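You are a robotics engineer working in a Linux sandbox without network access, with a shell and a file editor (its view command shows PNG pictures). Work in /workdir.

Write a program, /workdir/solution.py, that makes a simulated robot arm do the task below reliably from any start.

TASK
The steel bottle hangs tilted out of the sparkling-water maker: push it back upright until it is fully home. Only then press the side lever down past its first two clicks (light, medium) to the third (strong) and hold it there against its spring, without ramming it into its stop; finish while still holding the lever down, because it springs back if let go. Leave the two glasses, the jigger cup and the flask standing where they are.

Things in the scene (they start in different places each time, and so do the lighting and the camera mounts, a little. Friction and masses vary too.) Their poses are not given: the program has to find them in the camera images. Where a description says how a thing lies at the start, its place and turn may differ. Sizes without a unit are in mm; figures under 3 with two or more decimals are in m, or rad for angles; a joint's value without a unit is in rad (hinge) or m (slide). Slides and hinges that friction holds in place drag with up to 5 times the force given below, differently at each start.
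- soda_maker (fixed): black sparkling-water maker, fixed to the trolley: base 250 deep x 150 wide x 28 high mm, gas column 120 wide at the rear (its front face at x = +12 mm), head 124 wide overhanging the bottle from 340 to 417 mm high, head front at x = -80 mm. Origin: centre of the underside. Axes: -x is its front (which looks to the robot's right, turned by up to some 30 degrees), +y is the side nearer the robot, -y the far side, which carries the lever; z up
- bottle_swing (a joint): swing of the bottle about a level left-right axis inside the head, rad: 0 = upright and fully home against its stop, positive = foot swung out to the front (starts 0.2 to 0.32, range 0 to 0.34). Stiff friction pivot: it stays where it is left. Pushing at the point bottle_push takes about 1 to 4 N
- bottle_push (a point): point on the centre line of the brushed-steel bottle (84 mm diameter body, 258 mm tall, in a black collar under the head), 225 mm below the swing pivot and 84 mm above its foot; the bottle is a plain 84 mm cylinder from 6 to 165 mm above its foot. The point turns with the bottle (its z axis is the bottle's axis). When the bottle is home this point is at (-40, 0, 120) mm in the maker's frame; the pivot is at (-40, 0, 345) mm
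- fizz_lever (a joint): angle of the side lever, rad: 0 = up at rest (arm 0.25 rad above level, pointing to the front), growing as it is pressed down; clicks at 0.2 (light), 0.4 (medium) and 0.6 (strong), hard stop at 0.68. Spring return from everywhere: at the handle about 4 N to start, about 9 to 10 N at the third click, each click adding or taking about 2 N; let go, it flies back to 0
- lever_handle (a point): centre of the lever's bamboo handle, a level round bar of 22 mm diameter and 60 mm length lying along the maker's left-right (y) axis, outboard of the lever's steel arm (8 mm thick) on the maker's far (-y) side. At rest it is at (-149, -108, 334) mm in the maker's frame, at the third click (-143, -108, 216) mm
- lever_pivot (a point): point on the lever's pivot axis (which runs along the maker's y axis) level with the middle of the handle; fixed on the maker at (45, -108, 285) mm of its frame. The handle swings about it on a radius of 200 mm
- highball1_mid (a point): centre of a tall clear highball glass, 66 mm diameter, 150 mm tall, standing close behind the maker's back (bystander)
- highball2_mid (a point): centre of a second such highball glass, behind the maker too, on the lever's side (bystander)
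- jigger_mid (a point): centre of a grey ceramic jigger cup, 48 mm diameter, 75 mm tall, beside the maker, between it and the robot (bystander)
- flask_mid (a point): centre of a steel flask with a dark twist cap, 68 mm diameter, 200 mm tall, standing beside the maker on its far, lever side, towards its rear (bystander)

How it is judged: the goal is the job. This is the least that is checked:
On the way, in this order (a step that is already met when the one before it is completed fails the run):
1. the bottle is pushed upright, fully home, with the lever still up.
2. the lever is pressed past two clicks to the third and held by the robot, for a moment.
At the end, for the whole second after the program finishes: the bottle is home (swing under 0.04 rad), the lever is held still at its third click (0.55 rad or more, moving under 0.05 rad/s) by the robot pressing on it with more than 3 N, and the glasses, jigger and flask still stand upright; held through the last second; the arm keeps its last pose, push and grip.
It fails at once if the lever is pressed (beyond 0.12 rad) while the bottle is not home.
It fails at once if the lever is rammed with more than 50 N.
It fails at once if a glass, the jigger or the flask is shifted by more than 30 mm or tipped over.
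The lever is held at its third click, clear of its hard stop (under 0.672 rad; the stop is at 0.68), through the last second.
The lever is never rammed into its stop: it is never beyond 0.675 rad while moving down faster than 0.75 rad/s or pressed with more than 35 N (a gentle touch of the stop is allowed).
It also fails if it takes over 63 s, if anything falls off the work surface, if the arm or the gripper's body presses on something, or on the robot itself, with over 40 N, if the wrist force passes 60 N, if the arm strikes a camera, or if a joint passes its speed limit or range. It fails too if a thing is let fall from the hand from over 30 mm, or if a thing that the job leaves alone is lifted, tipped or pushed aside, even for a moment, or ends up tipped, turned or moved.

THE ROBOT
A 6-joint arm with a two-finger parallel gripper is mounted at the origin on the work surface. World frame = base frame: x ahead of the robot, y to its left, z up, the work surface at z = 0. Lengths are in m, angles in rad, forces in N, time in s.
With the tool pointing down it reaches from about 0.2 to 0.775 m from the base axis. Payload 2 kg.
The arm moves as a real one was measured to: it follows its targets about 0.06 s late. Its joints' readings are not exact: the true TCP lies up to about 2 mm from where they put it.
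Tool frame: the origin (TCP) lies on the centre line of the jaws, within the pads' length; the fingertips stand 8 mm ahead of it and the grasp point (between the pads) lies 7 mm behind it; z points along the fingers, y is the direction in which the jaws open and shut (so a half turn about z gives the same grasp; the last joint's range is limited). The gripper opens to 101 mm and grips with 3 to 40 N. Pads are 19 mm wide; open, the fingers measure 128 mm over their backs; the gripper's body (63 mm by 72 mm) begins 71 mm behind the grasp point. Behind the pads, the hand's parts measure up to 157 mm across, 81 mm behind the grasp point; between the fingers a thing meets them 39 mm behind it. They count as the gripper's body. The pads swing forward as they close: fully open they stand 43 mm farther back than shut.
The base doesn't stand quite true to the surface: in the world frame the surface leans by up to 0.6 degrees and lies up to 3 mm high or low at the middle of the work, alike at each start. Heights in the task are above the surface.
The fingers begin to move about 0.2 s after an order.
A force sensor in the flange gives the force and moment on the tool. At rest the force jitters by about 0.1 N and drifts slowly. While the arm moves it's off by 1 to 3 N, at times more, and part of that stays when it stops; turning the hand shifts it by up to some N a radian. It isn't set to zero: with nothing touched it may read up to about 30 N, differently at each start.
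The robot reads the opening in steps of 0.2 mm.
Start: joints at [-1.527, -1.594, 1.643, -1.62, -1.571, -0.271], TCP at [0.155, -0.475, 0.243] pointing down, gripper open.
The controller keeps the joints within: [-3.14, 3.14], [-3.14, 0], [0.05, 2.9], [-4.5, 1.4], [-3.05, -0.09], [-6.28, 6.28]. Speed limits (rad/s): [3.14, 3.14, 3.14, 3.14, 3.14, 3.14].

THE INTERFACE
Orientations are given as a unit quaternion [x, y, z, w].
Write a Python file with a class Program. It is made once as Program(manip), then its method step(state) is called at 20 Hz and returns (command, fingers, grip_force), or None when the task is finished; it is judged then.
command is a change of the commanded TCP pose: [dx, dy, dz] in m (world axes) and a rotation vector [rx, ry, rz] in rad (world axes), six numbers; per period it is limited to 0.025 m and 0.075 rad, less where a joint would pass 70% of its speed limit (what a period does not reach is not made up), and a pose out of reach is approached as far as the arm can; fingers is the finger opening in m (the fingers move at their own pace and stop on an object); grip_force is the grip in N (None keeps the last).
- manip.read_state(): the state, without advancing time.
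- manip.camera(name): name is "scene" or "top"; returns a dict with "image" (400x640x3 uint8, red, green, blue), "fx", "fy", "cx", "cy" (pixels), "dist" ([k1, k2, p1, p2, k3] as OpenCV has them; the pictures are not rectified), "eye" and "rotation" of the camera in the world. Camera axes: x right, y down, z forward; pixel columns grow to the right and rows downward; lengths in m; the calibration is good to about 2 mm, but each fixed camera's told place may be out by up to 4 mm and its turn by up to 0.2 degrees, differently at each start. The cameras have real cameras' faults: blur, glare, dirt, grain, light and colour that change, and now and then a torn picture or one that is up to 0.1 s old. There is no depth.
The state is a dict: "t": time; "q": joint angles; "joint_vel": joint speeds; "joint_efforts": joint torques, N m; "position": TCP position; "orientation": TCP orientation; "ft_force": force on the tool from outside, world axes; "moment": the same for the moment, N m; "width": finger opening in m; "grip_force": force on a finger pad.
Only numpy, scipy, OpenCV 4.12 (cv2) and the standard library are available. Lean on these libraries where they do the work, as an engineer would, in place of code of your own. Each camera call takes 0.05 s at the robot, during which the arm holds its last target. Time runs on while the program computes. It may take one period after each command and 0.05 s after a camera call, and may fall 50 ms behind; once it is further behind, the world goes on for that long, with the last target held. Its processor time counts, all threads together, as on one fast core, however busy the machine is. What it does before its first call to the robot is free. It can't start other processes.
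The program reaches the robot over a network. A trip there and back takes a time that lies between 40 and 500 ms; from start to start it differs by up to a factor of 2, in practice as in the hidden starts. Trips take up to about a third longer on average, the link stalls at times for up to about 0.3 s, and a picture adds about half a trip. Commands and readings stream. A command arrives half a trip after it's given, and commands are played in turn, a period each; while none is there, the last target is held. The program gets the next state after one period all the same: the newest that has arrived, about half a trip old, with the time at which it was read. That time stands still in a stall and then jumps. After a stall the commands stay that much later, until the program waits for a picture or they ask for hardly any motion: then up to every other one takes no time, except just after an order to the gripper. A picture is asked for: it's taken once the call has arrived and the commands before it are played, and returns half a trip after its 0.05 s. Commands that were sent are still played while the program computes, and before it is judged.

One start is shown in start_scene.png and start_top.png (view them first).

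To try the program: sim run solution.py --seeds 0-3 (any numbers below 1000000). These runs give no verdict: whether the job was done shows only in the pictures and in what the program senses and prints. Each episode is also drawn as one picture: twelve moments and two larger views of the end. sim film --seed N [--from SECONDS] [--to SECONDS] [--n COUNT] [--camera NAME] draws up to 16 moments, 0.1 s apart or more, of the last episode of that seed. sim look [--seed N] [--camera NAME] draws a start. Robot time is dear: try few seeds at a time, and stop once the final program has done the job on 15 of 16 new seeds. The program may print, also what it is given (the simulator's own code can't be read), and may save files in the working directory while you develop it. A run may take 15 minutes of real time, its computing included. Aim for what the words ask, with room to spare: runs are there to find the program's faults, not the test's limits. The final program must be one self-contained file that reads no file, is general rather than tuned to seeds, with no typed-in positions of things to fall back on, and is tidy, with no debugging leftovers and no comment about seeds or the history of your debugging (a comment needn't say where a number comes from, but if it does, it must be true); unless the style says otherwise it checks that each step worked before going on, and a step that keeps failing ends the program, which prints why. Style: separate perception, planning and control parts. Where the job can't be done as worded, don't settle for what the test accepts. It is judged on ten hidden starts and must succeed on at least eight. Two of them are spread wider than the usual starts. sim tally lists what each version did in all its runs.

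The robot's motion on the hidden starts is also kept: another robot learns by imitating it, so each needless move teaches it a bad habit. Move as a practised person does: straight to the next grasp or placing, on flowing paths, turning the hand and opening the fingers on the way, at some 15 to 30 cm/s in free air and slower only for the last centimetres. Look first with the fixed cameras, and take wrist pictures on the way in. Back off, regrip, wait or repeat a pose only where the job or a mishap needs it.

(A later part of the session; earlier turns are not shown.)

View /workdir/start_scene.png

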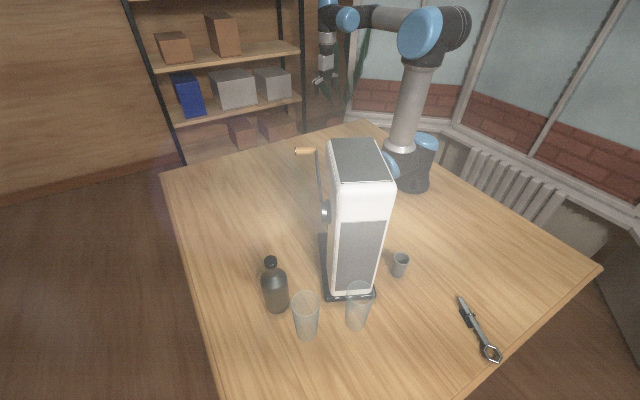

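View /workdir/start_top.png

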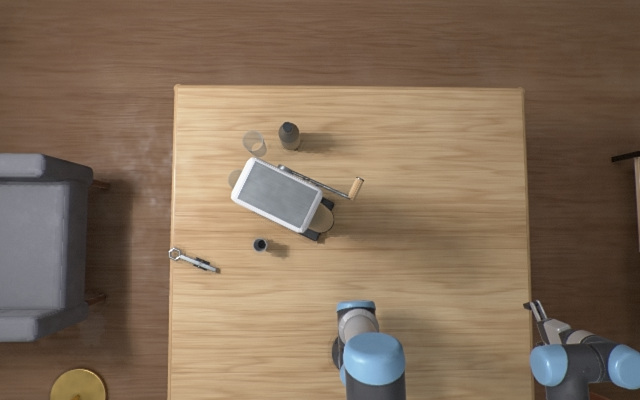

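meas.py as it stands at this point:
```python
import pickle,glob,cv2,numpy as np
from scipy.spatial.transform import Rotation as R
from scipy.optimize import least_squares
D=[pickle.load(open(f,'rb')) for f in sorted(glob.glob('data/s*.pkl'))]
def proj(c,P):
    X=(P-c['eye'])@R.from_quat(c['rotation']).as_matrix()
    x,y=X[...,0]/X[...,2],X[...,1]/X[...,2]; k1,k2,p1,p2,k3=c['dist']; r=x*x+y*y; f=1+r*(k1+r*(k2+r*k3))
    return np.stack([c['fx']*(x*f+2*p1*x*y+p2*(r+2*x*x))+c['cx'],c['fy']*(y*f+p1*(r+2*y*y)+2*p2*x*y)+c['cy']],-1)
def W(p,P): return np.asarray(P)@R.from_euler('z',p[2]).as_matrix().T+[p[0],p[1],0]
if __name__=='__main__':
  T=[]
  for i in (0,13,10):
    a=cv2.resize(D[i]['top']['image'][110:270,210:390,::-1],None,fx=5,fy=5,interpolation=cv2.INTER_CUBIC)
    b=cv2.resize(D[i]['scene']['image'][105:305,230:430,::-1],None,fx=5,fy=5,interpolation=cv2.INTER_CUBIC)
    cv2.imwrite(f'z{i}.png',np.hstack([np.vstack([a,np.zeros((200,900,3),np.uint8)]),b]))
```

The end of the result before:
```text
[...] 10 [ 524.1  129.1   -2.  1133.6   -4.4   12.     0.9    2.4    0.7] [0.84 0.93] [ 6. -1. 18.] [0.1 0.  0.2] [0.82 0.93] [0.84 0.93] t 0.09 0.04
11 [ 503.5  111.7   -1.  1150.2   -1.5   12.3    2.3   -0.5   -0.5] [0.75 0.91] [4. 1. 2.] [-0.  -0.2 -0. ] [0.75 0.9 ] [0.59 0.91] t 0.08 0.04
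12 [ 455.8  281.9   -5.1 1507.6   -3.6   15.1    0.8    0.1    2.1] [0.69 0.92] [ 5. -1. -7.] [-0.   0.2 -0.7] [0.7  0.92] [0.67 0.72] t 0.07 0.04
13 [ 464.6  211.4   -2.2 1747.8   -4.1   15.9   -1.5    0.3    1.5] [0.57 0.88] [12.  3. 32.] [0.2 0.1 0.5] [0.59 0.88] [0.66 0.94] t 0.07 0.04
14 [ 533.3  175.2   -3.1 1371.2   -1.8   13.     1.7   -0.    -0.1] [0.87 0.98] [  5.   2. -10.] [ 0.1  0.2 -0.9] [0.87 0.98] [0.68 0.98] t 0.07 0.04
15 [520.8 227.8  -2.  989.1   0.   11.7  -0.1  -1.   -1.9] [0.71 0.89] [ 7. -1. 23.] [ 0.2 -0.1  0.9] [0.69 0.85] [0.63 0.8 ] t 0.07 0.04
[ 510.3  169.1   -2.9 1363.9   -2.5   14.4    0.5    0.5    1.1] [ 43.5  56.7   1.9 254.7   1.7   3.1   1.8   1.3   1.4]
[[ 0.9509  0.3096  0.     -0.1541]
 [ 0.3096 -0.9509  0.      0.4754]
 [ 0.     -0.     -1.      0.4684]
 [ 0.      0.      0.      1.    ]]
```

```bash
cd /workdir; cat > p_tail.py <<'E'


def locate_maker(manip, looks=3):
    """The maker's frame. New pictures are taken only while the fit is doubtful."""
    best_share, best_values = 0.0, None
    for _ in range(looks):
        top, scene = View(manip.camera("top")), View(manip.camera("scene"))
        for rough in rough_poses(top, scene)[:3]:
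            values, (top_share, scene_share) = refine_pose(top, scene, rough)
            if top_share > 0.5 and scene_share > 0.8:
                return Frame(values)
            if (top_share + scene_share) / 2 > best_share:
                best_share, best_values = (top_share + scene_share) / 2, values
    if best_share < 0.5:
        raise StepFailed(f"the maker was not found (only {best_share:.0%} of its edges matched)")
    return Frame(best_values)


# ---------------------------------------------------------------------------- planning

PERIOD = 0.05
FREE_SPEED, PUSH_SPEED, PRESS_SPEED = 0.28, 0.07, 0.08  # m/s
SEATING_SPEED, TOUCH_SPEED = 0.010, 0.03  # where the bottle's stop and the handle are expected
ACCELERATION = 0.6
TIP_AHEAD, PAD_HALF_WIDTH = 0.008, 0.0095


def hand_rotation(tilt, lean=0.0):
    """Jaws along the maker's y, fingers tilted towards its back and leaning to its far side."""
    return Rotation.from_euler("yx", [np.pi - tilt, -lean])


# Tilted well back, the hand clears the head and pushes with the front edge of the fingertips.
PUSH_HAND = hand_rotation(np.radians(40))
PUSH_EDGE = PUSH_HAND.apply([-PAD_HALF_WIDTH, 0, TIP_AHEAD])
# The flat of the fingertips is square to the handle's travel at the third click; the lean
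# keeps the wrist within reach when the maker stands far out.
PRESS_HAND = hand_rotation(THIRD_CLICK - LEVER_REST_RISE, np.radians(20))
PRESS_STANDOFF = PRESS_HAND.apply([0, 0, TIP_AHEAD + HANDLE_RADIUS])


def push_point(swing):
    """The TCP, in the maker's frame, with the fingertips on the bottle at this swing."""
    turn = Rotation.from_rotvec(np.multiply.outer(swing, Y))
    return BOTTLE_PIVOT + turn.apply([-BOTTLE_RADIUS, 0, -BOTTLE_PUSH_DEPTH]) - PUSH_EDGE


def press_point(angle):
    """The TCP, in the maker's frame, with the fingertips on the handle at this lever angle."""
    return handle_centre(angle) - PRESS_STANDOFF


def lever_angle(tcp):
    """The inverse of press_point."""
    arm = tcp + PRESS_STANDOFF - LEVER_PIVOT
    return LEVER_REST_RISE - np.arctan2(arm[2], -arm[0])


def curve(*controls):
    """Points on a smooth curve from the first control point to the last, drawn to the others."""
    degree = min(3, len(controls) - 1)
    knots = np.pad(np.linspace(0, 1, len(controls) - degree + 1), degree, mode="edge")
    return BSpline(knots, np.array(controls), degree)(np.linspace(0, 1, 120))


def trajectory(maker, legs, first_rotation, hand):
    """World poses, one per period, that run through legs of (points, top speed) without a stop.

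    The hand turns from first_rotation (world) to hand (maker's frame) during the first leg.
    """
    points = np.vstack([legs[0][0][:1]] + [leg[1:] for leg, _ in legs])
    limit = np.concatenate([[TOUCH_SPEED]] + [np.full(len(leg) - 1, top) for leg, top in legs])
    limit[-1] = 0.0
    gaps = np.linalg.norm(np.diff(points, axis=0), axis=1)
    distance = np.append(0, np.cumsum(gaps))
    bend = np.linalg.norm(np.diff(unit(np.diff(points, axis=0)), axis=0), axis=1) / gaps[1:]
    limit[1:-1] = np.minimum(limit[1:-1], np.sqrt(2 * ACCELERATION / (bend + 1e-9)))
    speed = np.sqrt((limit ** 2 + 2 * ACCELERATION * abs(distance[:, None] - distance)).min(axis=1))
    times = np.append(0, np.cumsum(2 * gaps / (speed[1:] + speed[:-1])))
    ticks = np.arange(PERIOD, times[-1] + PERIOD, PERIOD)
    positions = np.column_stack([np.interp(ticks, times, axis) for axis in points.T])
    share = np.minimum(ticks / (0.9 * times[len(legs[0][0]) - 1]), 1)
    turn = Slerp([0, 1], Rotation.concatenate([first_rotation, maker.rotation * hand]))
    return zip(maker.to_world(positions), turn((1 - np.cos(np.pi * share)) / 2))


def plan_push(maker, position, rotation):
    """Fly in front of the bottle, swing it in and creep on through where its stop should be."""
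    arc = push_point(np.linspace(BOTTLE_MAX_SWING + 0.06, 0.03, 60))
    seat = push_point(np.linspace(0.03, -0.06, 20))
    approach = curve(maker.to_local(position), arc[0] + 0.10 * unit(arc[0] - arc[1]), arc[0])
    legs = [(approach, FREE_SPEED), (arc, PUSH_SPEED), (seat, SEATING_SPEED)]
    return trajectory(maker, legs, rotation, PUSH_HAND)


def plan_reach(maker, position, rotation):
    """Rise from the bottle beside the lever, arch over its arm and come down on the handle."""
    start, rest = maker.to_local(position), press_point(0.0)
    above = rest + 0.018 * Z
    arch = curve(start, start + [-0.06, 0, 0.06], rest + [-0.025, 0.10, 0.0],
                 rest + [-0.015, 0.07, 0.06], rest + 0.06 * Z, above)
    legs = [(arch, FREE_SPEED), (curve(above, rest - 0.016 * Z), TOUCH_SPEED)]
    return trajectory(maker, legs, rotation, PRESS_HAND)


def plan_press(maker, position, rotation, goal):
    """Follow the handle's arc from where the hand is to the goal angle, easing in at the end."""
    start = maker.to_local(position)
    arc = press_point(np.linspace(lever_angle(start), goal, 100))
    arc += np.outer(np.linspace(1, 0, 100) ** 4, start - arc[0])
    legs = [(arc[:90], PRESS_SPEED), (arc[89:], TOUCH_SPEED)]
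    return trajectory(maker, legs, rotation, PRESS_HAND)


# ---------------------------------------------------------------------------- control

GRIP_FORCE = 25.0
FORCE_LIMIT = 35.0
HOLD_ANGLE = THIRD_CLICK + 0.005

Reading = namedtuple("Reading", "t position force")


class Arm:
    """Keeps the commanded pose and the recent readings; its generators yield commands."""

    def __init__(self, state):
        self.position = np.array(state["position"])
        self.rotation = Rotation.from_quat(state["orientation"])
        self.state = state
        self.readings = deque(maxlen=40)
        self.stale = 0

    def update(self, state):
        self.stale = self.stale + 1 if self.readings and state["t"] <= self.state["t"] else 0
        self.state = state
        if not self.stale:
            self.readings.append(Reading(state["t"], state["position"], state["ft_force"]))

    def force(self, count=1):
        return np.median([r.force for r in self.readings][-count:], axis=0)

    def command(self, position, rotation):
        change = np.append(position - self.position, (rotation * self.rotation.inv()).as_rotvec())
        self.position, self.rotation = position, rotation
        return change


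def job(manip, arm):
    maker = locate_maker(manip)
    arm.maker=maker
    zero=arm.force()
    for pose in plan_push(maker, arm.position, arm.rotation):
        yield arm.command(*pose)
        x=maker.to_local(arm.state['position'])[0]
        if x<push_point(.37)[0]: zero=arm.force(3)
        f=(zero-arm.force())@maker.axes[:,0]
        if x<push_point(.06)[0]: drag=f
        if f>min(drag+6,25): break
    for _ in range(12): yield np.zeros(6)
    arm.snap()
    for pose in plan_reach(maker, arm.position, arm.rotation):
        yield arm.command(*pose)
        d=maker.to_local(arm.state['position'])-press_point(0.)
        if np.linalg.norm(d)>.012: zero=arm.force(3)
        elif (arm.force()-zero)[2]>2.5: break
    print('touch',d)
    for pose in plan_press(maker, arm.position, arm.rotation,.62-d[2]/.2):
        yield arm.command(*pose)
        if np.linalg.norm(arm.force()-zero)>20: break
    for _ in range(20): yield np.zeros(6)


class Program:
    def __init__(self, manip):
        self.manip = manip
        self.arm = Arm(manip.read_state())
        self.commands = job(manip, self.arm)

    def step(self, state):
        self.arm.update(state)
        try:
            return next(self.commands), 0.0, GRIP_FORCE
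        except StopIteration:
            return None
        except StepFailed as failure:
            print(f"Stopped: {failure}.")
            return None
E
cat > dbg_tail.py <<'E'

import pickle,time
_P=Program
_loc=locate_maker
G={}
def locate_maker(m):
    f=_loc(m); G['maker']=(f.origin.copy(),f.axes.copy()); print('maker',f.origin.round(3),f.rotation.as_euler('zxy').round(3),'t',m.read_state()['t']); return f
class Program(_P):
    def __init__(s,m):
        s.log=[];s.pics=[]
        class M:
            read_state=staticmethod(m.read_state)
            def camera(_,n):
                c=m.camera(n); s.pics.append((n,c,m.read_state())); return c
        s.M=M(); super().__init__(s.M); s.arm.snap=lambda:[s.M.camera(n) for n in('top','scene')]
    def step(s,st):
        r=super().step(st); s.log.append((st,s.arm.position.copy()))
        if r is None:
            s.arm.snap(); pickle.dump((G.get('maker'),s.log,s.pics),open('/workdir/logs/%d.pkl'%time.time_ns(),'wb'))
        return r
E
cat > show.py <<'E'
import pickle,glob,sys,numpy as np
np.set_printoptions(suppress=True,linewidth=200)
(o,A),L,P=pickle.load(open(sorted(glob.glob('logs/*.pkl'))[int(sys.argv[1])],'rb'))
for s,c in L: print('%.2f'%s['t'],((c-o)@A*1e3).round(1),((s['position']-o)@A*1e3).round(1),((s['ft_force']-L[0][0]['ft_force'])@A).round(1),'%.0f %.1f'%(s['width']*1e3,abs(s['joint_vel']).max()))
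E
mkdir -p logs; cat p_head.py p_tail.py dbg_tail.py > dbg.py
python3 - <<'E'
from meas import *
T=[]
for n in('scene','top'):
    d=D[10];im=cv2.resize(d[n]['image'][...,::-1],None,fx=5,fy=5,interpolation=cv2.INTER_CUBIC)
    for dz in (0,.035):
        p=(proj(d[n],d['st']['position']+[0,0,dz])+.5)*5; cv2.circle(im,tuple(p.astype(int)),3,(0,255*(dz>0),255),-1)
    T.append(cv2.getRectSubPix(im,(500,500),tuple(p)))
cv2.imwrite('g.png',np.hstack(T))
E
```

View /workdir/g.png

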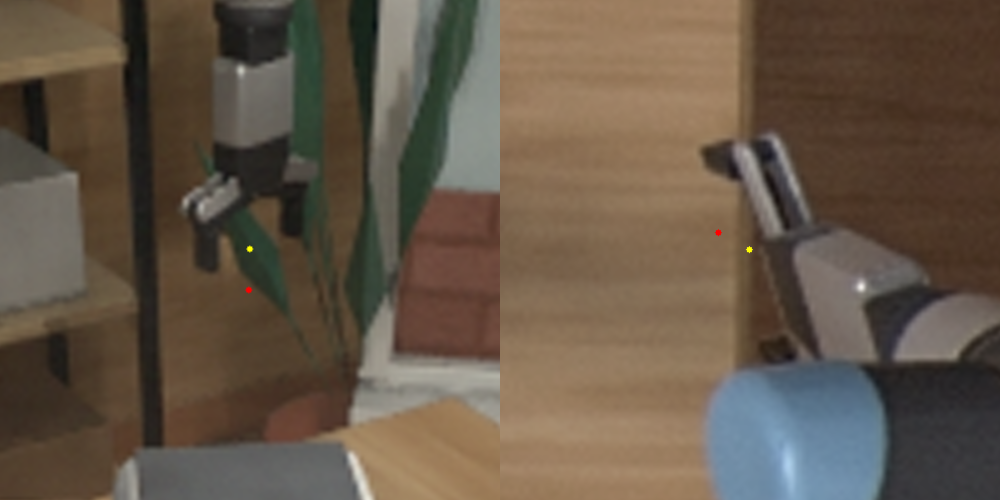

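```bash
cd /workdir; sim run dbg.py --seeds 13; python3 show.py -1
```

```text
seed 13: ran (13.57 s, 0.12 s of it while the program computed)
  peaks (forces smoothed over 0.04 s; joint_speed as a share of its limit): {'wrist_N': 32.35, 'joint_speed': 0.2}
  printed:
    maker [ 0.465  0.211 -0.002] [ 1.748 -0.004  0.016] t 0.5583
    touch [ 1.10775141e-05 -6.73943115e-05  5.21261678e-03]
seed 13 drawn, picture: /workdir/pics/film_17_13.png
1 run
0.00 [-619.6  427.1  237.2] [-621.8  429.8  237.4] [0. 0. 0.] 101 0.0
0.62 [-617.3  424.5  237.1] [-621.8  429.8  237.4] [-0.1 -0.2 -0.1] 101 0.0
0.67 [-614.4  421.   236.8] [-621.8  429.8  237.4] [0.1 0.2 0.3] 101 0.0
0.72 [-610.2  416.   236.5] [-621.8  429.8  237.4] [-0.1 -0.   0.3] 101 0.0
0.77 [-604.9  409.6  236.1] [-620.8  428.7  237.3] [-0.1  0.  -0.2] 101 0.1
0.82 [-598.7  402.2  235.5] [-619.2  426.8  237.2] [-0.5 -0.6  0.5] 101 0.1
0.87 [-591.4  393.7  234.9] [-617.   424.2  237. ] [-0.2 -0.7  0.2] 101 0.1
0.92 [-583.2  383.9  234.2] [-614.   420.6  236.7] [-0.9  2.   0.5] 100 0.2
0.97 [-574.2  373.4  233.4] [-609.7  415.5  236.4] [-1.   0.5  0.8] 97 0.3
1.02 [-565.2  362.8  232.6] [-604.4  409.1  235.9] [-0.2 -0.5  0.2] 93 0.3
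1.07 [-556.1  352.2  231.8] [-598.1  401.6  235.4] [-2.  -0.4 -0.9] 88 0.4
1.12 [-547.   341.5  230.9] [-590.8  393.   234.8] [-0.1 -1.1  0.6] 83 0.4
1.17 [-537.9  331.   230.1] [-582.6  383.2  234.1] [-1.7  0.2  0.2] 76 0.5
1.22 [-528.7  320.4  229.2] [-573.8  372.7  233.4] [-0.2 -0.4 -0.2] 69 0.5
1.27 [-519.6  309.9  228.2] [-564.7  362.1  232.6] [ 1.1  0.1 -0.5] 61 0.5
1.32 [-510.4  299.3  227.3] [-555.6  351.4  231.8] [ 0.1 -0.3 -1.4] 53 0.5
1.37 [-501.2  288.8  226.3] [-546.4  340.8  230.9] [ 2.8 -1.6  0.2] 44 0.5
1.42 [-491.9  278.4  225.3] [-537.3  330.2  230.1] [ 1.  -0.5 -1. ] 37 0.5
1.47 [-482.7  267.9  224.3] [-528.2  319.7  229.1] [-0.7 -0.8 -1.4] 30 0.5
1.52 [-473.4  257.5  223.2] [-519.8  310.   228.3] [-1.1 -0.2  1.2] 24 0.5
1.57 [-464.1  247.1  222.1] [-511.3  300.3  227.4] [ 0.3  0.  -0.3] 17 0.5
1.61 [-454.7  236.7  221. ] [-503.7  291.6  226.6] [ 1.4 -0.4 -0.7] 12 0.5
1.67 [-445.4  226.4  219.9] [-492.9  279.4  225.5] [ 0.2 -0.9 -0.1] 5 0.5
1.71 [-436.   216.1  218.7] [-485.2  270.7  224.6] [-1.3 -1.4  1.6] 1 0.5
1.77 [-426.5  205.8  217.4] [-474.4  258.5  223.4] [-0.6 -0.5  1.6] 0 0.5
1.81 [-417.   195.6  216.1] [-466.7  249.8  222.5] [-1.3 -0.   0.2] -0 0.5
1.87 [-407.5  185.4  214.8] [-455.8  237.7  221.2] [-1.4  0.3  1.1] -0 0.5
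1.91 [-398.   175.3  213.4] [-448.   229.1  220.2] [-2.9  0.2  0.4] -0 0.5
1.97 [-388.4  165.2  212. ] [-437.   217.1  218.8] [-2.8 -0.2 -0. ] -0 0.4
2.01 [-378.7  155.1  210.5] [-429.1  208.5  217.8] [-2.9 -1.6 -0. ] -0 0.4
2.06 [-369.   145.2  209. ] [-419.7  198.3  216.5] [-2.5 -0.7  0.3] -0 0.4
2.12 [-359.3  135.2  207.4] [-408.6  186.4  214.9] [-1.9 -1.7  0. ] -0 0.4
2.17 [-349.5  125.4  205.7] [-399.   176.3  213.6] [-2.  -0.7  0.6] -0 0.4
2.20 [-339.6  115.6  204. ] [-392.7  169.5  212.6] [-1.2  0.3  0.9] -0 0.4
2.26 [-329.7  105.9  202.1] [-381.4  157.8  210.9] [-4.1 -1.8  0.3] -0 0.4
2.32 [-319.7   96.3  200.2] [-370.1  146.1  209.1] [-2.3 -0.1  0.4] -0 0.4
2.37 [-309.6   86.8  198.1] [-360.4  136.2  207.5] [-1.6 -0.4 -1. ] -0 0.4
2.42 [-299.4   77.5  196. ] [-350.6  126.4  205.8] [-2.7 -0.1 -0.1] -0 0.4
2.45 [-289.1   68.2  193.7] [-344.   119.8  204.7] [-1.9 -0.9  0.9] -0 0.4
2.51 [-278.7   59.2  191.2] [-332.5  108.5  202.6] [-2.6  0.3  0.1] -0 0.4
2.57 [-268.2   50.3  188.6] [-320.8   97.3  200.3] [-0.2 -1.  -0.4] -0 0.4
2.62 [-257.6   41.7  185.8] [-310.7   87.8  198.3] [-1.7 -1.4  0.6] -0 0.4
2.66 [-246.7   33.4  182.7] [-302.3   79.9  196.5] [-2.6 -1.3 -0.4] -0 0.4
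2.72 [-235.7   25.4  179.3] [-290.3   69.2  193.9] [-3.4 -2.3 -1. ] -0 0.4
2.77 [-224.6   18.1  175.5] [-279.9   60.1  191.4] [-1.  -0.8  1.1] -0 0.4
2.81 [-214.2   11.9  171.7] [-271.2   52.7  189.2] [-2.4 -0.3  0.7] -0 0.4
2.87 [-204.9    7.2  167.9] [-258.8   42.6  186. ] [-1.6 -2.  -0.4] -0 0.4
2.92 [-196.7    3.7  164.1] [-248.    34.2  182.9] [-2.5  0.3  0.6] -0 0.4
2.97 [-189.6    1.5  160.6] [-237.    26.3  179.6] [-1.5 -2.1  1. ] -0 0.4
3.02 [-183.9    0.4  157.4] [-226.    18.9  175.9] [-1.8  0.2  0.4] -0 0.4
3.07 [-179.6    0.   154.7] [-215.5   12.7  172. ] [-2.8 -1.7 -0.7] -0 0.4
3.12 [-176.4   -0.   152.6] [-206.     7.8  168.2] [-0.9  0.9  1.8] -0 0.4
3.17 [-173.4   -0.   150.7] [-197.6    4.2  164.5] [-1.8 -0.5  0.5] -0 0.4
3.22 [-170.4    0.   148.9] [-190.4    1.9  161. ] [-2.4 -1.4  1.2] -0 0.3
3.27 [-167.4   -0.   147.1] [-184.5    0.6  157.7] [-1.4 -0.8  0.7] -0 0.3
3.31 [-164.4   -0.   145.4] [-180.6    0.2  155.4] [-1.8 -1.1 -0.5] -0 0.2
3.36 [-161.3   -0.   143.7] [-177.     0.1  153.1] [-1.2 -1.2  0. ] -0 0.2
3.42 [-158.2    0.   142.1] [-173.6    0.   150.9] [-2.  -0.8 -1.1] -0 0.2
3.47 [-155.1   -0.   140.5] [-170.7    0.   149.1] [-1.7 -0.8  0.7] -0 0.2
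3.52 [-152.    -0.   138.9] [-167.7    0.   147.3] [-1.8 -0.5  0.3] -0 0.2
3.56 [-148.8    0.   137.4] [-165.2   -0.   145.9] [-2.4 -1.2  0.4] -0 0.2
3.60 [-145.6   -0.   136. ] [-162.6   -0.   144.4] [-2.3 -1.7 -0.1] -0 0.2
3.67 [-142.4    0.   134.6] [-158.5    0.   142.2] [-1.7 -2.3  0.5] -0 0.2
3.72 [-139.2    0.   133.2] [-155.4   -0.   140.6] [-1.3 -0.4 -0.5] -0 0.1
3.77 [-135.9   -0.   131.9] [-152.3   -0.   139.1] [-0.9 -0.6  0.6] -0 0.1
3.82 [-132.7    0.   130.7] [-149.1   -0.   137.6] [-1.9 -0.7  0.5] -0 0.1
3.85 [-129.4   -0.   129.5] [-147.    -0.   136.6] [-1.9 -0.2 -1. ] -0 0.1
3.91 [-126.1   -0.   128.3] [-143.5   -0.1  135. ] [-1.9 -0.7  0.9] -0 0.1
3.97 [-122.7   -0.   127.2] [-139.7   -0.1  133.4] [-3.2 -1.   1.6] -0 0.1
4.02 [-119.4    0.   126.2] [-136.5   -0.1  132.1] [-4.2 -0.6  1.5] -0 0.1
4.07 [-116.1   -0.   125.2] [-133.2   -0.1  130.9] [-4.5  0.   1.7] -0 0.1
4.12 [-112.7   -0.   124.2] [-129.9   -0.1  129.7] [-5.  -0.1  2.3] -0 0.1
4.16 [-109.3   -0.   123.3] [-127.2   -0.1  128.7] [-4.7 -1.1  2.6] -0 0.1
4.22 [-105.9   -0.   122.5] [-123.3   -0.1  127.4] [-4.  -0.2  2.5] -0 0.1
4.27 [-102.7    0.   121.7] [-120.    -0.1  126.4] [-5.5 -0.8  3.8] -0 0.1
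4.31 [-100.7   -0.   121.3] [-117.2   -0.1  125.6] [-6.  -0.6  3.5] -0 0.1
4.37 [-99.9   0.  121.1] [-113.3   -0.1  124.5] [-5.2  0.6  3.6] -0 0.1
4.42 [-99.4  -0.  121. ] [-109.9   -0.1  123.6] [-6.5 -0.5  4.3] -0 0.1
4.47 [-98.9   0.  120.9] [-106.5   -0.1  122.7] [-6.4  0.4  4.1] -0 0.1
4.52 [-98.4   0.  120.8] [-103.4   -0.1  122. ] [-4.4 -0.6  3.3] -0 0.1
4.57 [-97.9  -0.  120.7] [-101.3   -0.1  121.6] [-4.4 -0.9  4.4] -0 0.1
4.62 [-97.4  -0.  120.6] [-100.2   -0.1  121.3] [-4.6 -0.5  3.5] -0 0.0
4.67 [-96.9   0.  120.5] [-99.6  -0.1 121.2] [-5.6  0.1  3.2] -0 0.0
4.72 [-96.4  -0.  120.4] [-99.2  -0.2 121.1] [-5.9  0.6  3.6] -0 0.0
4.77 [-96.   -0.  120.3] [-98.7  -0.2 121. ] [-5.8 -0.1  3.5] -0 0.0
4.82 [-95.5   0.  120.2] [-98.3  -0.2 120.9] [-5.9 -0.2  3.8] -0 0.0
4.87 [-95.   -0.  120.1] [-97.8  -0.2 120.8] [-5.  -0.4  3.4] -0 0.0
4.92 [-94.5  -0.  120. ] [-97.3  -0.2 120.7] [-5.7 -0.3  3.7] -0 0.0
4.97 [-94.   -0.  119.9] [-96.8  -0.2 120.6] [-5.7 -0.4  3.9] -0 0.0
5.02 [-93.5   0.  119.9] [-96.3  -0.2 120.5] [-5.7 -0.2  3.7] -0 0.0
5.05 [-93.   -0.  119.8] [-96.   -0.2 120.4] [-6.  -0.1  4.4] -0 0.0
5.12 [-92.5  -0.  119.7] [-95.3  -0.2 120.3] [-6.2 -0.4  3.9] -0 0.0
5.16 [-92.    0.  119.6] [-95.   -0.2 120.2] [-9.5 -0.2  6.4] -0 0.0
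5.21 [-92.    0.  119.6] [-94.8  -0.3 120.2] [-13.    1.5   9.4] 0 0.0
5.27 [-92.    0.  119.6] [-94.6  -0.4 120.2] [-17.5   3.   11.7] 0 0.0
5.31 [-92.    0.  119.6] [-94.5  -0.4 120.1] [-20.9   3.6  14.1] 0 0.0
5.37 [-92.    0.  119.6] [-94.4  -0.5 120.1] [-26.    5.8  17.2] 0 0.0
5.41 [-92.    0.  119.6] [-94.3  -0.5 120.1] [-28.6   6.8  18.6] 0 0.0
5.47 [-92.    0.  119.6] [-94.3  -0.5 120.1] [-28.1   6.6  18.5] 0 0.0
5.52 [-92.    0.  119.6] [-94.3  -0.5 120.1] [-27.6   6.8  18.2] 0 0.0
5.57 [-92.    0.  119.6] [-94.3  -0.5 120.1] [-27.8   6.4  18.2] 0 0.0
5.62 [-92.    0.  119.6] [-94.3  -0.5 120.1] [-27.5   6.7  18.2] 0 0.0
5.67 [-92.    0.  119.6] [-94.3  -0.5 120.1] [-27.6   6.3  17.8] 0 0.0
5.72 [-92.    0.  119.6] [-94.3  -0.5 120.1] [-27.7   6.8  18. ] 0 0.0
5.76 [-92.    0.  119.6] [-94.3  -0.5 120.1] [-27.6   6.4  18. ] 0 0.0
5.82 [-94.2  -0.  121.8] [-94.3  -0.5 120.1] [-27.3   6.9  18.1] 0 0.0
6.42 [-96.3  -0.  124. ] [-94.3  -0.5 120.1] [-27.3   6.6  18.5] 0 0.0
6.45 [-99.9  -0.  127.9] [-94.3  -0.5 120.1] [-27.7   6.2  18.2] 0 0.0
6.51 [-104.2   -0.   132.9] [-94.3  -0.5 120.1] [-27.5   6.6  18.4] 0 0.0
6.57 [-109.4   -0.   139.3] [-94.8  -0.3 120.6] [-14.8   0.8  -0.7] 0 0.1
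6.62 [-115.3   -0.1  147.1] [-95.6   0.  122.2] [-1.8 -0.6 -2. ] -0 0.1
6.67 [-121.6   -0.1  156.4] [-97.4   0.1 124.9] [-1.7 -0.8 -1.8] -0 0.2
6.71 [-128.3   -0.2  167.2] [-100.2    0.1  128.2] [-1.7 -0.2 -1.1] -0 0.2
6.76 [-134.9   -0.4  179.4] [-104.6    0.1  133.3] [-1.9 -0.4 -1.2] -0 0.2
6.78 [-140.9   -0.5  192. ] [-107.1    0.1  136.4] [-2.7 -2.  -1.3] -0 0.2
6.78 [-146.3   -0.8  205. ] [-107.1    0.1  136.4] [-2.7 -2.  -1.3] -0 0.2
6.78 [-151.1   -1.1  218.1] [-107.1    0.1  136.4] [-2.7 -2.  -1.3] -0 0.2
6.97 [-155.3   -1.4  231.4] [-127.8   -0.7  166.4] [-4.2  0.6  3.1] -0 0.1
7.02 [-159.1   -1.9  244.9] [-128.7   -0.6  167.8] [-2.6 -1.1  1.1] -0 0.0
7.07 [-162.3   -2.4  258.5] [-130.4    0.1  171.1] [-2.  -1.  -4.9] -0 0.3
7.12 [-165.1   -3.1  272.2] [-135.9   -0.1  181.7] [-2.1 -0.4 -1.4] -0 0.4
7.16 [-167.4   -3.8  286. ] [-141.    -0.5  192.4] [-0.4 -0.6 -0.5] -0 0.4
7.22 [-169.4   -4.8  299.8] [-147.4   -0.9  207.8] [-0.8 -1.1 -0.1] -0 0.4
7.27 [-171.1   -6.   313.7] [-152.1   -1.3  221.1] [-1.7  0.4  0.2] -0 0.4
7.32 [-172.4   -7.5  327.5] [-156.3   -1.6  234.5] [-2.4  0.5 -0.9] -0 0.4
7.37 [-173.5   -9.4  341.4] [-159.9   -2.1  248. ] [-2.2 -0.1  0.5] -0 0.4
7.42 [-174.2  -12.2  355.1] [-163.    -2.7  261.7] [-2.1  0.5  0.5] -0 0.4
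7.46 [-174.3  -16.   368.5] [-165.3   -3.2  273.1] [-0.9  0.3  1.6] -0 0.4
7.50 [-173.5  -21.5  380.8] [-167.3   -3.9  284.6] [-1.5 -0.4  1.2] -0 0.4
7.56 [-172.   -28.6  390.4] [-169.6   -5.   300.7] [-2.2  1.1  0.1] -0 0.5
7.62 [-169.9  -37.6  397.7] [-171.4   -6.4  316.9] [-2.5  1.2  0.2] -0 0.5
7.67 [-167.1  -49.1  403.1] [-172.7   -8.   330.8] [-1.2  0.5  0.9] -0 0.5
7.71 [-164.2  -61.8  406.2] [-173.6   -9.8  342.3] [ 0.4 -0.8 -0.5] -0 0.5
7.77 [-161.5  -73.4  406.5] [-174.2  -13.2  358.3] [-1.8 -0.9  0.8] -0 0.6
7.82 [-159.4  -83.2  404.1] [-174.1  -17.5  371.4] [ 0.2 -0.2 -0. ] -0 0.6
7.86 [-157.7  -91.   399.4] [-173.5  -22.3  381.3] [0.3 1.4 0.5] -0 0.6
7.92 [-156.4  -96.6  392.5] [-171.7  -30.9  392.3] [-2.1 -0.7  0.8] -0 0.5
7.96 [-155.8  -99.7  385.2] [-169.8  -38.7  398.3] [-1.9  1.4  1.4] -0 0.5
8.02 [-155.5 -101.2  379. ] [-166.6  -52.1  404.3] [-1.7 -0.   0.6] -0 0.5
8.07 [-155.3 -101.7  374.2] [-163.8  -64.3  406.6] [-1.1  0.9  0.7] -0 0.5
8.12 [-155.3 -101.9  370.9] [-161.2  -75.5  406.2] [-0.7  1.   0. ] -0 0.5
8.17 [-155.3 -101.9  368.7] [-159.   -84.9  403.2] [-0.6 -1.3 -0.3] -0 0.5
8.22 [-155.3 -101.9  367.2] [-157.4  -92.2  397.8] [-0.3 -0.4 -0.4] -0 0.5
8.27 [-155.3 -101.9  365.7] [-156.2  -97.2  390.9] [-0.2 -0.2  0.6] -0 0.5
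8.32 [-155.3 -101.9  364.2] [-155.6 -100.   383.8] [-0.  -1.  -0.3] -0 0.4
8.37 [-155.3 -101.9  362.7] [-155.3 -101.2  377.7] [-0.3  0.2 -1.3] -0 0.3
8.42 [-155.3 -101.9  361.2] [-155.2 -101.7  373.2] [-0.5 -0.7 -1. ] -0 0.2
8.47 [-155.3 -101.9  359.7] [-155.2 -101.8  370.1] [-0.1 -0.4 -1.4] -0 0.1
8.52 [-155.3 -101.9  358.2] [-155.2 -101.9  368.1] [-0.4  0.1 -0.7] -0 0.1
8.57 [-155.3 -101.9  356.7] [-155.3 -101.9  366.7] [-0.4 -0.3  0. ] -0 0.1
8.62 [-155.3 -101.9  355.2] [-155.3 -101.9  365.3] [-0.7  0.2 -0.3] -0 0.1
8.67 [-155.3 -101.9  353.7] [-155.3 -101.9  363.8] [-1.1 -0.6 -0.4] -0 0.1
8.70 [-155.3 -101.9  352.2] [-155.3 -101.9  362.8] [-1.5  0.2 -0.2] -0 0.1
8.77 [-155.3 -101.9  350.7] [-155.3 -101.9  360.8] [-1.6  0.2  0.1] -0 0.1
8.82 [-155.3 -101.9  349.2] [-155.3 -101.9  359.3] [-1.3  0.7 -0.3] -0 0.1
8.87 [-155.3 -101.9  347.7] [-155.3 -101.9  357.8] [-0.6  1.  -0.2] -0 0.1
8.92 [-155.9 -101.9  345.5] [-155.3 -102.   356.5] [-1.7  2.3  3.6] -0 0.1
8.97 [-156.7 -101.9  341.9] [-155.5 -102.   355.2] [-3.6  2.7  5.2] 0 0.1
9.00 [-157.6 -101.9  338. ] [-155.6 -102.   354.3] [-4.9  2.3  6.2] 0 0.1
9.05 [-158.4 -101.9  334.1] [-155.9 -102.   352.9] [-6.5  1.8  6.6] 0 0.1
9.12 [-159.1 -101.9  330.1] [-156.2 -102.1  351. ] [-9.8  3.5  8.6] 0 0.1
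9.15 [-159.6 -101.9  326.2] [-156.4 -102.1  350. ] [-11.4   3.8   8.4] 0 0.1
9.22 [-160.2 -101.9  322.2] [-156.8 -102.1  347.9] [-11.5   4.    9.1] 0 0.1
9.27 [-160.6 -101.9  318.2] [-157.4 -102.1  345.5] [-11.5   4.6   9.2] 0 0.2
9.31 [-160.9 -101.9  314.3] [-158.1 -102.1  342.6] [-11.3   4.9   8.9] 0 0.2
9.37 [-161.2 -101.9  310.3] [-159.1 -102.1  338. ] [-10.7   3.6   6.2] 0 0.2
9.40 [-161.3 -101.9  306.3] [-159.6 -102.1  335.3] [-10.5   2.9   6.4] 0 0.2
9.46 [-161.4 -101.9  302.3] [-160.4 -102.1  330.5] [-10.9   1.2   6.4] -0 0.2
9.52 [-161.4 -101.9  298.3] [-161.1 -102.1  325.8] [-11.9   1.2   5.3] -0 0.2
9.57 [-161.3 -101.9  294.3] [-161.6 -102.1  321.8] [-11.3   1.3   5.4] -0 0.2
9.62 [-161.1 -101.9  290.3] [-162.1 -102.1  317.9] [-11.    0.9   7.3] -0 0.2
9.67 [-160.9 -101.9  286.3] [-162.4 -102.2  314. ] [-11.7   1.4   7.8] -0 0.2
9.72 [-160.5 -101.9  282.3] [-162.7 -102.2  310.1] [-12.8   1.4   9.3] -0 0.2
9.76 [-160.1 -101.9  278.3] [-162.8 -102.2  306.9] [-12.7   2.4   9.6] -0 0.2
9.82 [-159.6 -101.9  274.4] [-163.  -102.2  302.2] [-13.2   2.9   8.9] -0 0.2
9.87 [-159.  -101.9  270.4] [-163.  -102.2  298.2] [-13.    1.3   8. ] -0 0.2
9.92 [-158.4 -101.9  266.5] [-162.9 -102.2  294.1] [-13.5   0.    6.7] -0 0.2
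9.96 [-157.6 -101.9  262.5] [-162.8 -102.2  290.7] [-13.4   1.1   5.9] -0 0.2
10.02 [-156.8 -101.9  258.6] [-162.5 -102.2  285.9] [-13.4  -0.1   4.4] -0 0.2
10.05 [-155.9 -101.9  254.7] [-162.3 -102.2  283.3] [-13.6   0.5   4.5] -0 0.2
10.11 [-154.9 -101.9  250.8] [-161.9 -102.3  278.6] [-15.4   0.2   6.4] -0 0.2
10.17 [-153.9 -101.9  247.1] [-161.4 -102.3  274.1] [-15.2   0.3   6.3] -0 0.2
10.22 [-153.2 -101.9  244.7] [-160.9 -102.3  270.2] [-16.6  -0.4   7. ] -0 0.2
10.26 [-152.7 -101.9  243.2] [-160.5 -102.4  267. ] [-16.2   0.8   8.1] -0 0.2
10.32 [-152.3 -101.9  241.7] [-159.7 -102.4  262.5] [-17.    1.8   7.2] -0 0.2
10.37 [-151.8 -101.9  240.3] [-158.9 -102.4  258.5] [-18.5   0.6   7.4] -0 0.2
10.42 [-151.4 -101.9  238.9] [-157.8 -102.4  254.6] [-14.6   0.8   5.7] -0 0.2
10.46 [-150.9 -101.9  237.5] [-156.7 -102.3  251.3] [-12.4  -0.7   5.6] -0 0.2
10.52 [-150.4 -101.9  236. ] [-155.3 -102.3  247.3] [-11.9  -1.2   5.1] -0 0.2
10.56 [-150.  -101.9  235. ] [-154.7 -102.3  245.3] [-11.6  -1.4   5.1] -0 0.1
10.62 [-149.8 -101.9  234.3] [-154.1 -102.3  243.4] [-12.5  -0.6   4.5] -0 0.1
10.67 [-149.8 -101.9  234.3] [-153.7 -102.3  242. ] [-12.4  -0.9   4.7] -0 0.1
10.72 [-149.8 -101.9  234.3] [-153.3 -102.4  240.6] [-12.2  -1.1   4.7] -0 0.1
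10.77 [-149.8 -101.9  234.3] [-152.8 -102.4  239.2] [-12.1  -1.    4.3] -0 0.1
10.82 [-149.8 -101.9  234.3] [-152.4 -102.4  237.8] [-12.2  -0.4   5.5] -0 0.1
10.87 [-149.8 -101.9  234.3] [-152.  -102.4  236.6] [-13.   -0.5   6.3] -0 0.1
10.88 [-149.8 -101.9  234.3] [-151.9 -102.4  236.3] [-12.7  -0.8   5.8] -0 0.1
10.95 [-149.8 -101.9  234.3] [-151.6 -102.4  235.2] [-12.8  -1.5   6.5] -0 0.0
11.01 [-149.8 -101.9  234.3] [-151.5 -102.4  235.1] [-13.   -1.1   6.2] -0 0.0
11.07 [-149.8 -101.9  234.3] [-151.5 -102.4  235.1] [-12.8  -1.    6.5] -0 0.0
11.12 [-149.8 -101.9  234.3] [-151.5 -102.4  235.1] [-12.8  -1.    6.4] -0 0.0
11.17 [-149.8 -101.9  234.3] [-151.5 -102.4  235.1] [-12.9  -1.    6.4] -0 0.0
11.22 [-149.8 -101.9  234.3] [-151.5 -102.4  235.1] [-12.8  -1.    6.8] -0 0.0
11.27 [-149.8 -101.9  234.3] [-151.5 -102.4  235.2] [-13.1  -1.    6.6] -0 0.0
11.32 [-149.8 -101.9  234.3] [-151.5 -102.4  235.1] [-13.   -0.9   6.6] -0 0.0
11.35 [-149.8 -101.9  234.3] [-151.5 -102.4  235.1] [-12.6  -0.9   6.7] -0 0.0
11.42 [-149.8 -101.9  234.3] [-151.5 -102.4  235.1] [-12.9  -0.9   6.5] -0 0.0
11.46 [-149.8 -101.9  234.3] [-151.5 -102.4  235.1] [-12.9  -0.8   6.7] -0 0.0
11.52 [-149.8 -101.9  234.3] [-151.5 -102.4  235.1] [-12.9  -0.9   6.4] -0 0.0
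11.57 [-149.8 -101.9  234.3] [-151.5 -102.4  235.1] [-12.6  -0.5   6.2] -0 0.0
11.61 [-149.8 -101.9  234.3] [-151.5 -102.4  235.1] [-13.   -1.    6.3] -0 0.0
11.67 [-149.8 -101.9  234.3] [-151.5 -102.4  235.1] [-12.8  -0.9   6.5] -0 0.0
```

View /workdir/pics/film_17_13.png

```bash
cd /workdir; cat > endv.py <<'E'
import pickle,glob,sys
from dbg import *
T=[]
N=int(sys.argv[1])
for f in sorted(glob.glob('logs/*.pkl'))[-N:]:
    (o,A),L,P=pickle.load(open(f,'rb'))
    top,sc=View(P[0][1]),View(P[1][1]); v,q=refine_pose(top,sc,rough_poses(top,sc)[0]); row=[]
    for (n,c,st),sg in zip(P[-2:],(-1,1)):
        p=v[:6].copy();p[:3]+=sg*v[6:];F=Frame(p);V=View(c);S=8 if N<3 else 5
        im=cv2.resize(c['image'][...,::-1],None,fx=S,fy=S,interpolation=cv2.INTER_CUBIC)
        for a,col in((.55,(255,0,0)),(.6,(0,255,0)),(.68,(0,0,255))):
            for dy in(-.032,.034):
                u=(V.project(F.to_world(handle_centre(a)+dy*Y))+.5)*S; cv2.circle(im,tuple(u.astype(int)),3,col,-1)
        u=(V.project(st['position'])+.5)*S; cv2.circle(im,tuple(u.astype(int)),3,(0,255,255),-1)
        row.append(cv2.getRectSubPix(im,(90*S,80*S),tuple(u)))
    T.append(np.hstack(row))
if N>2:
    if N%2:T.append(T[0]*0)
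    T=[np.hstack(T[i:i+2]) for i in range(0,N,2)]
cv2.imwrite('end.png',np.vstack(T))
E
python3 endv.py 1
```

View /workdir/end.png

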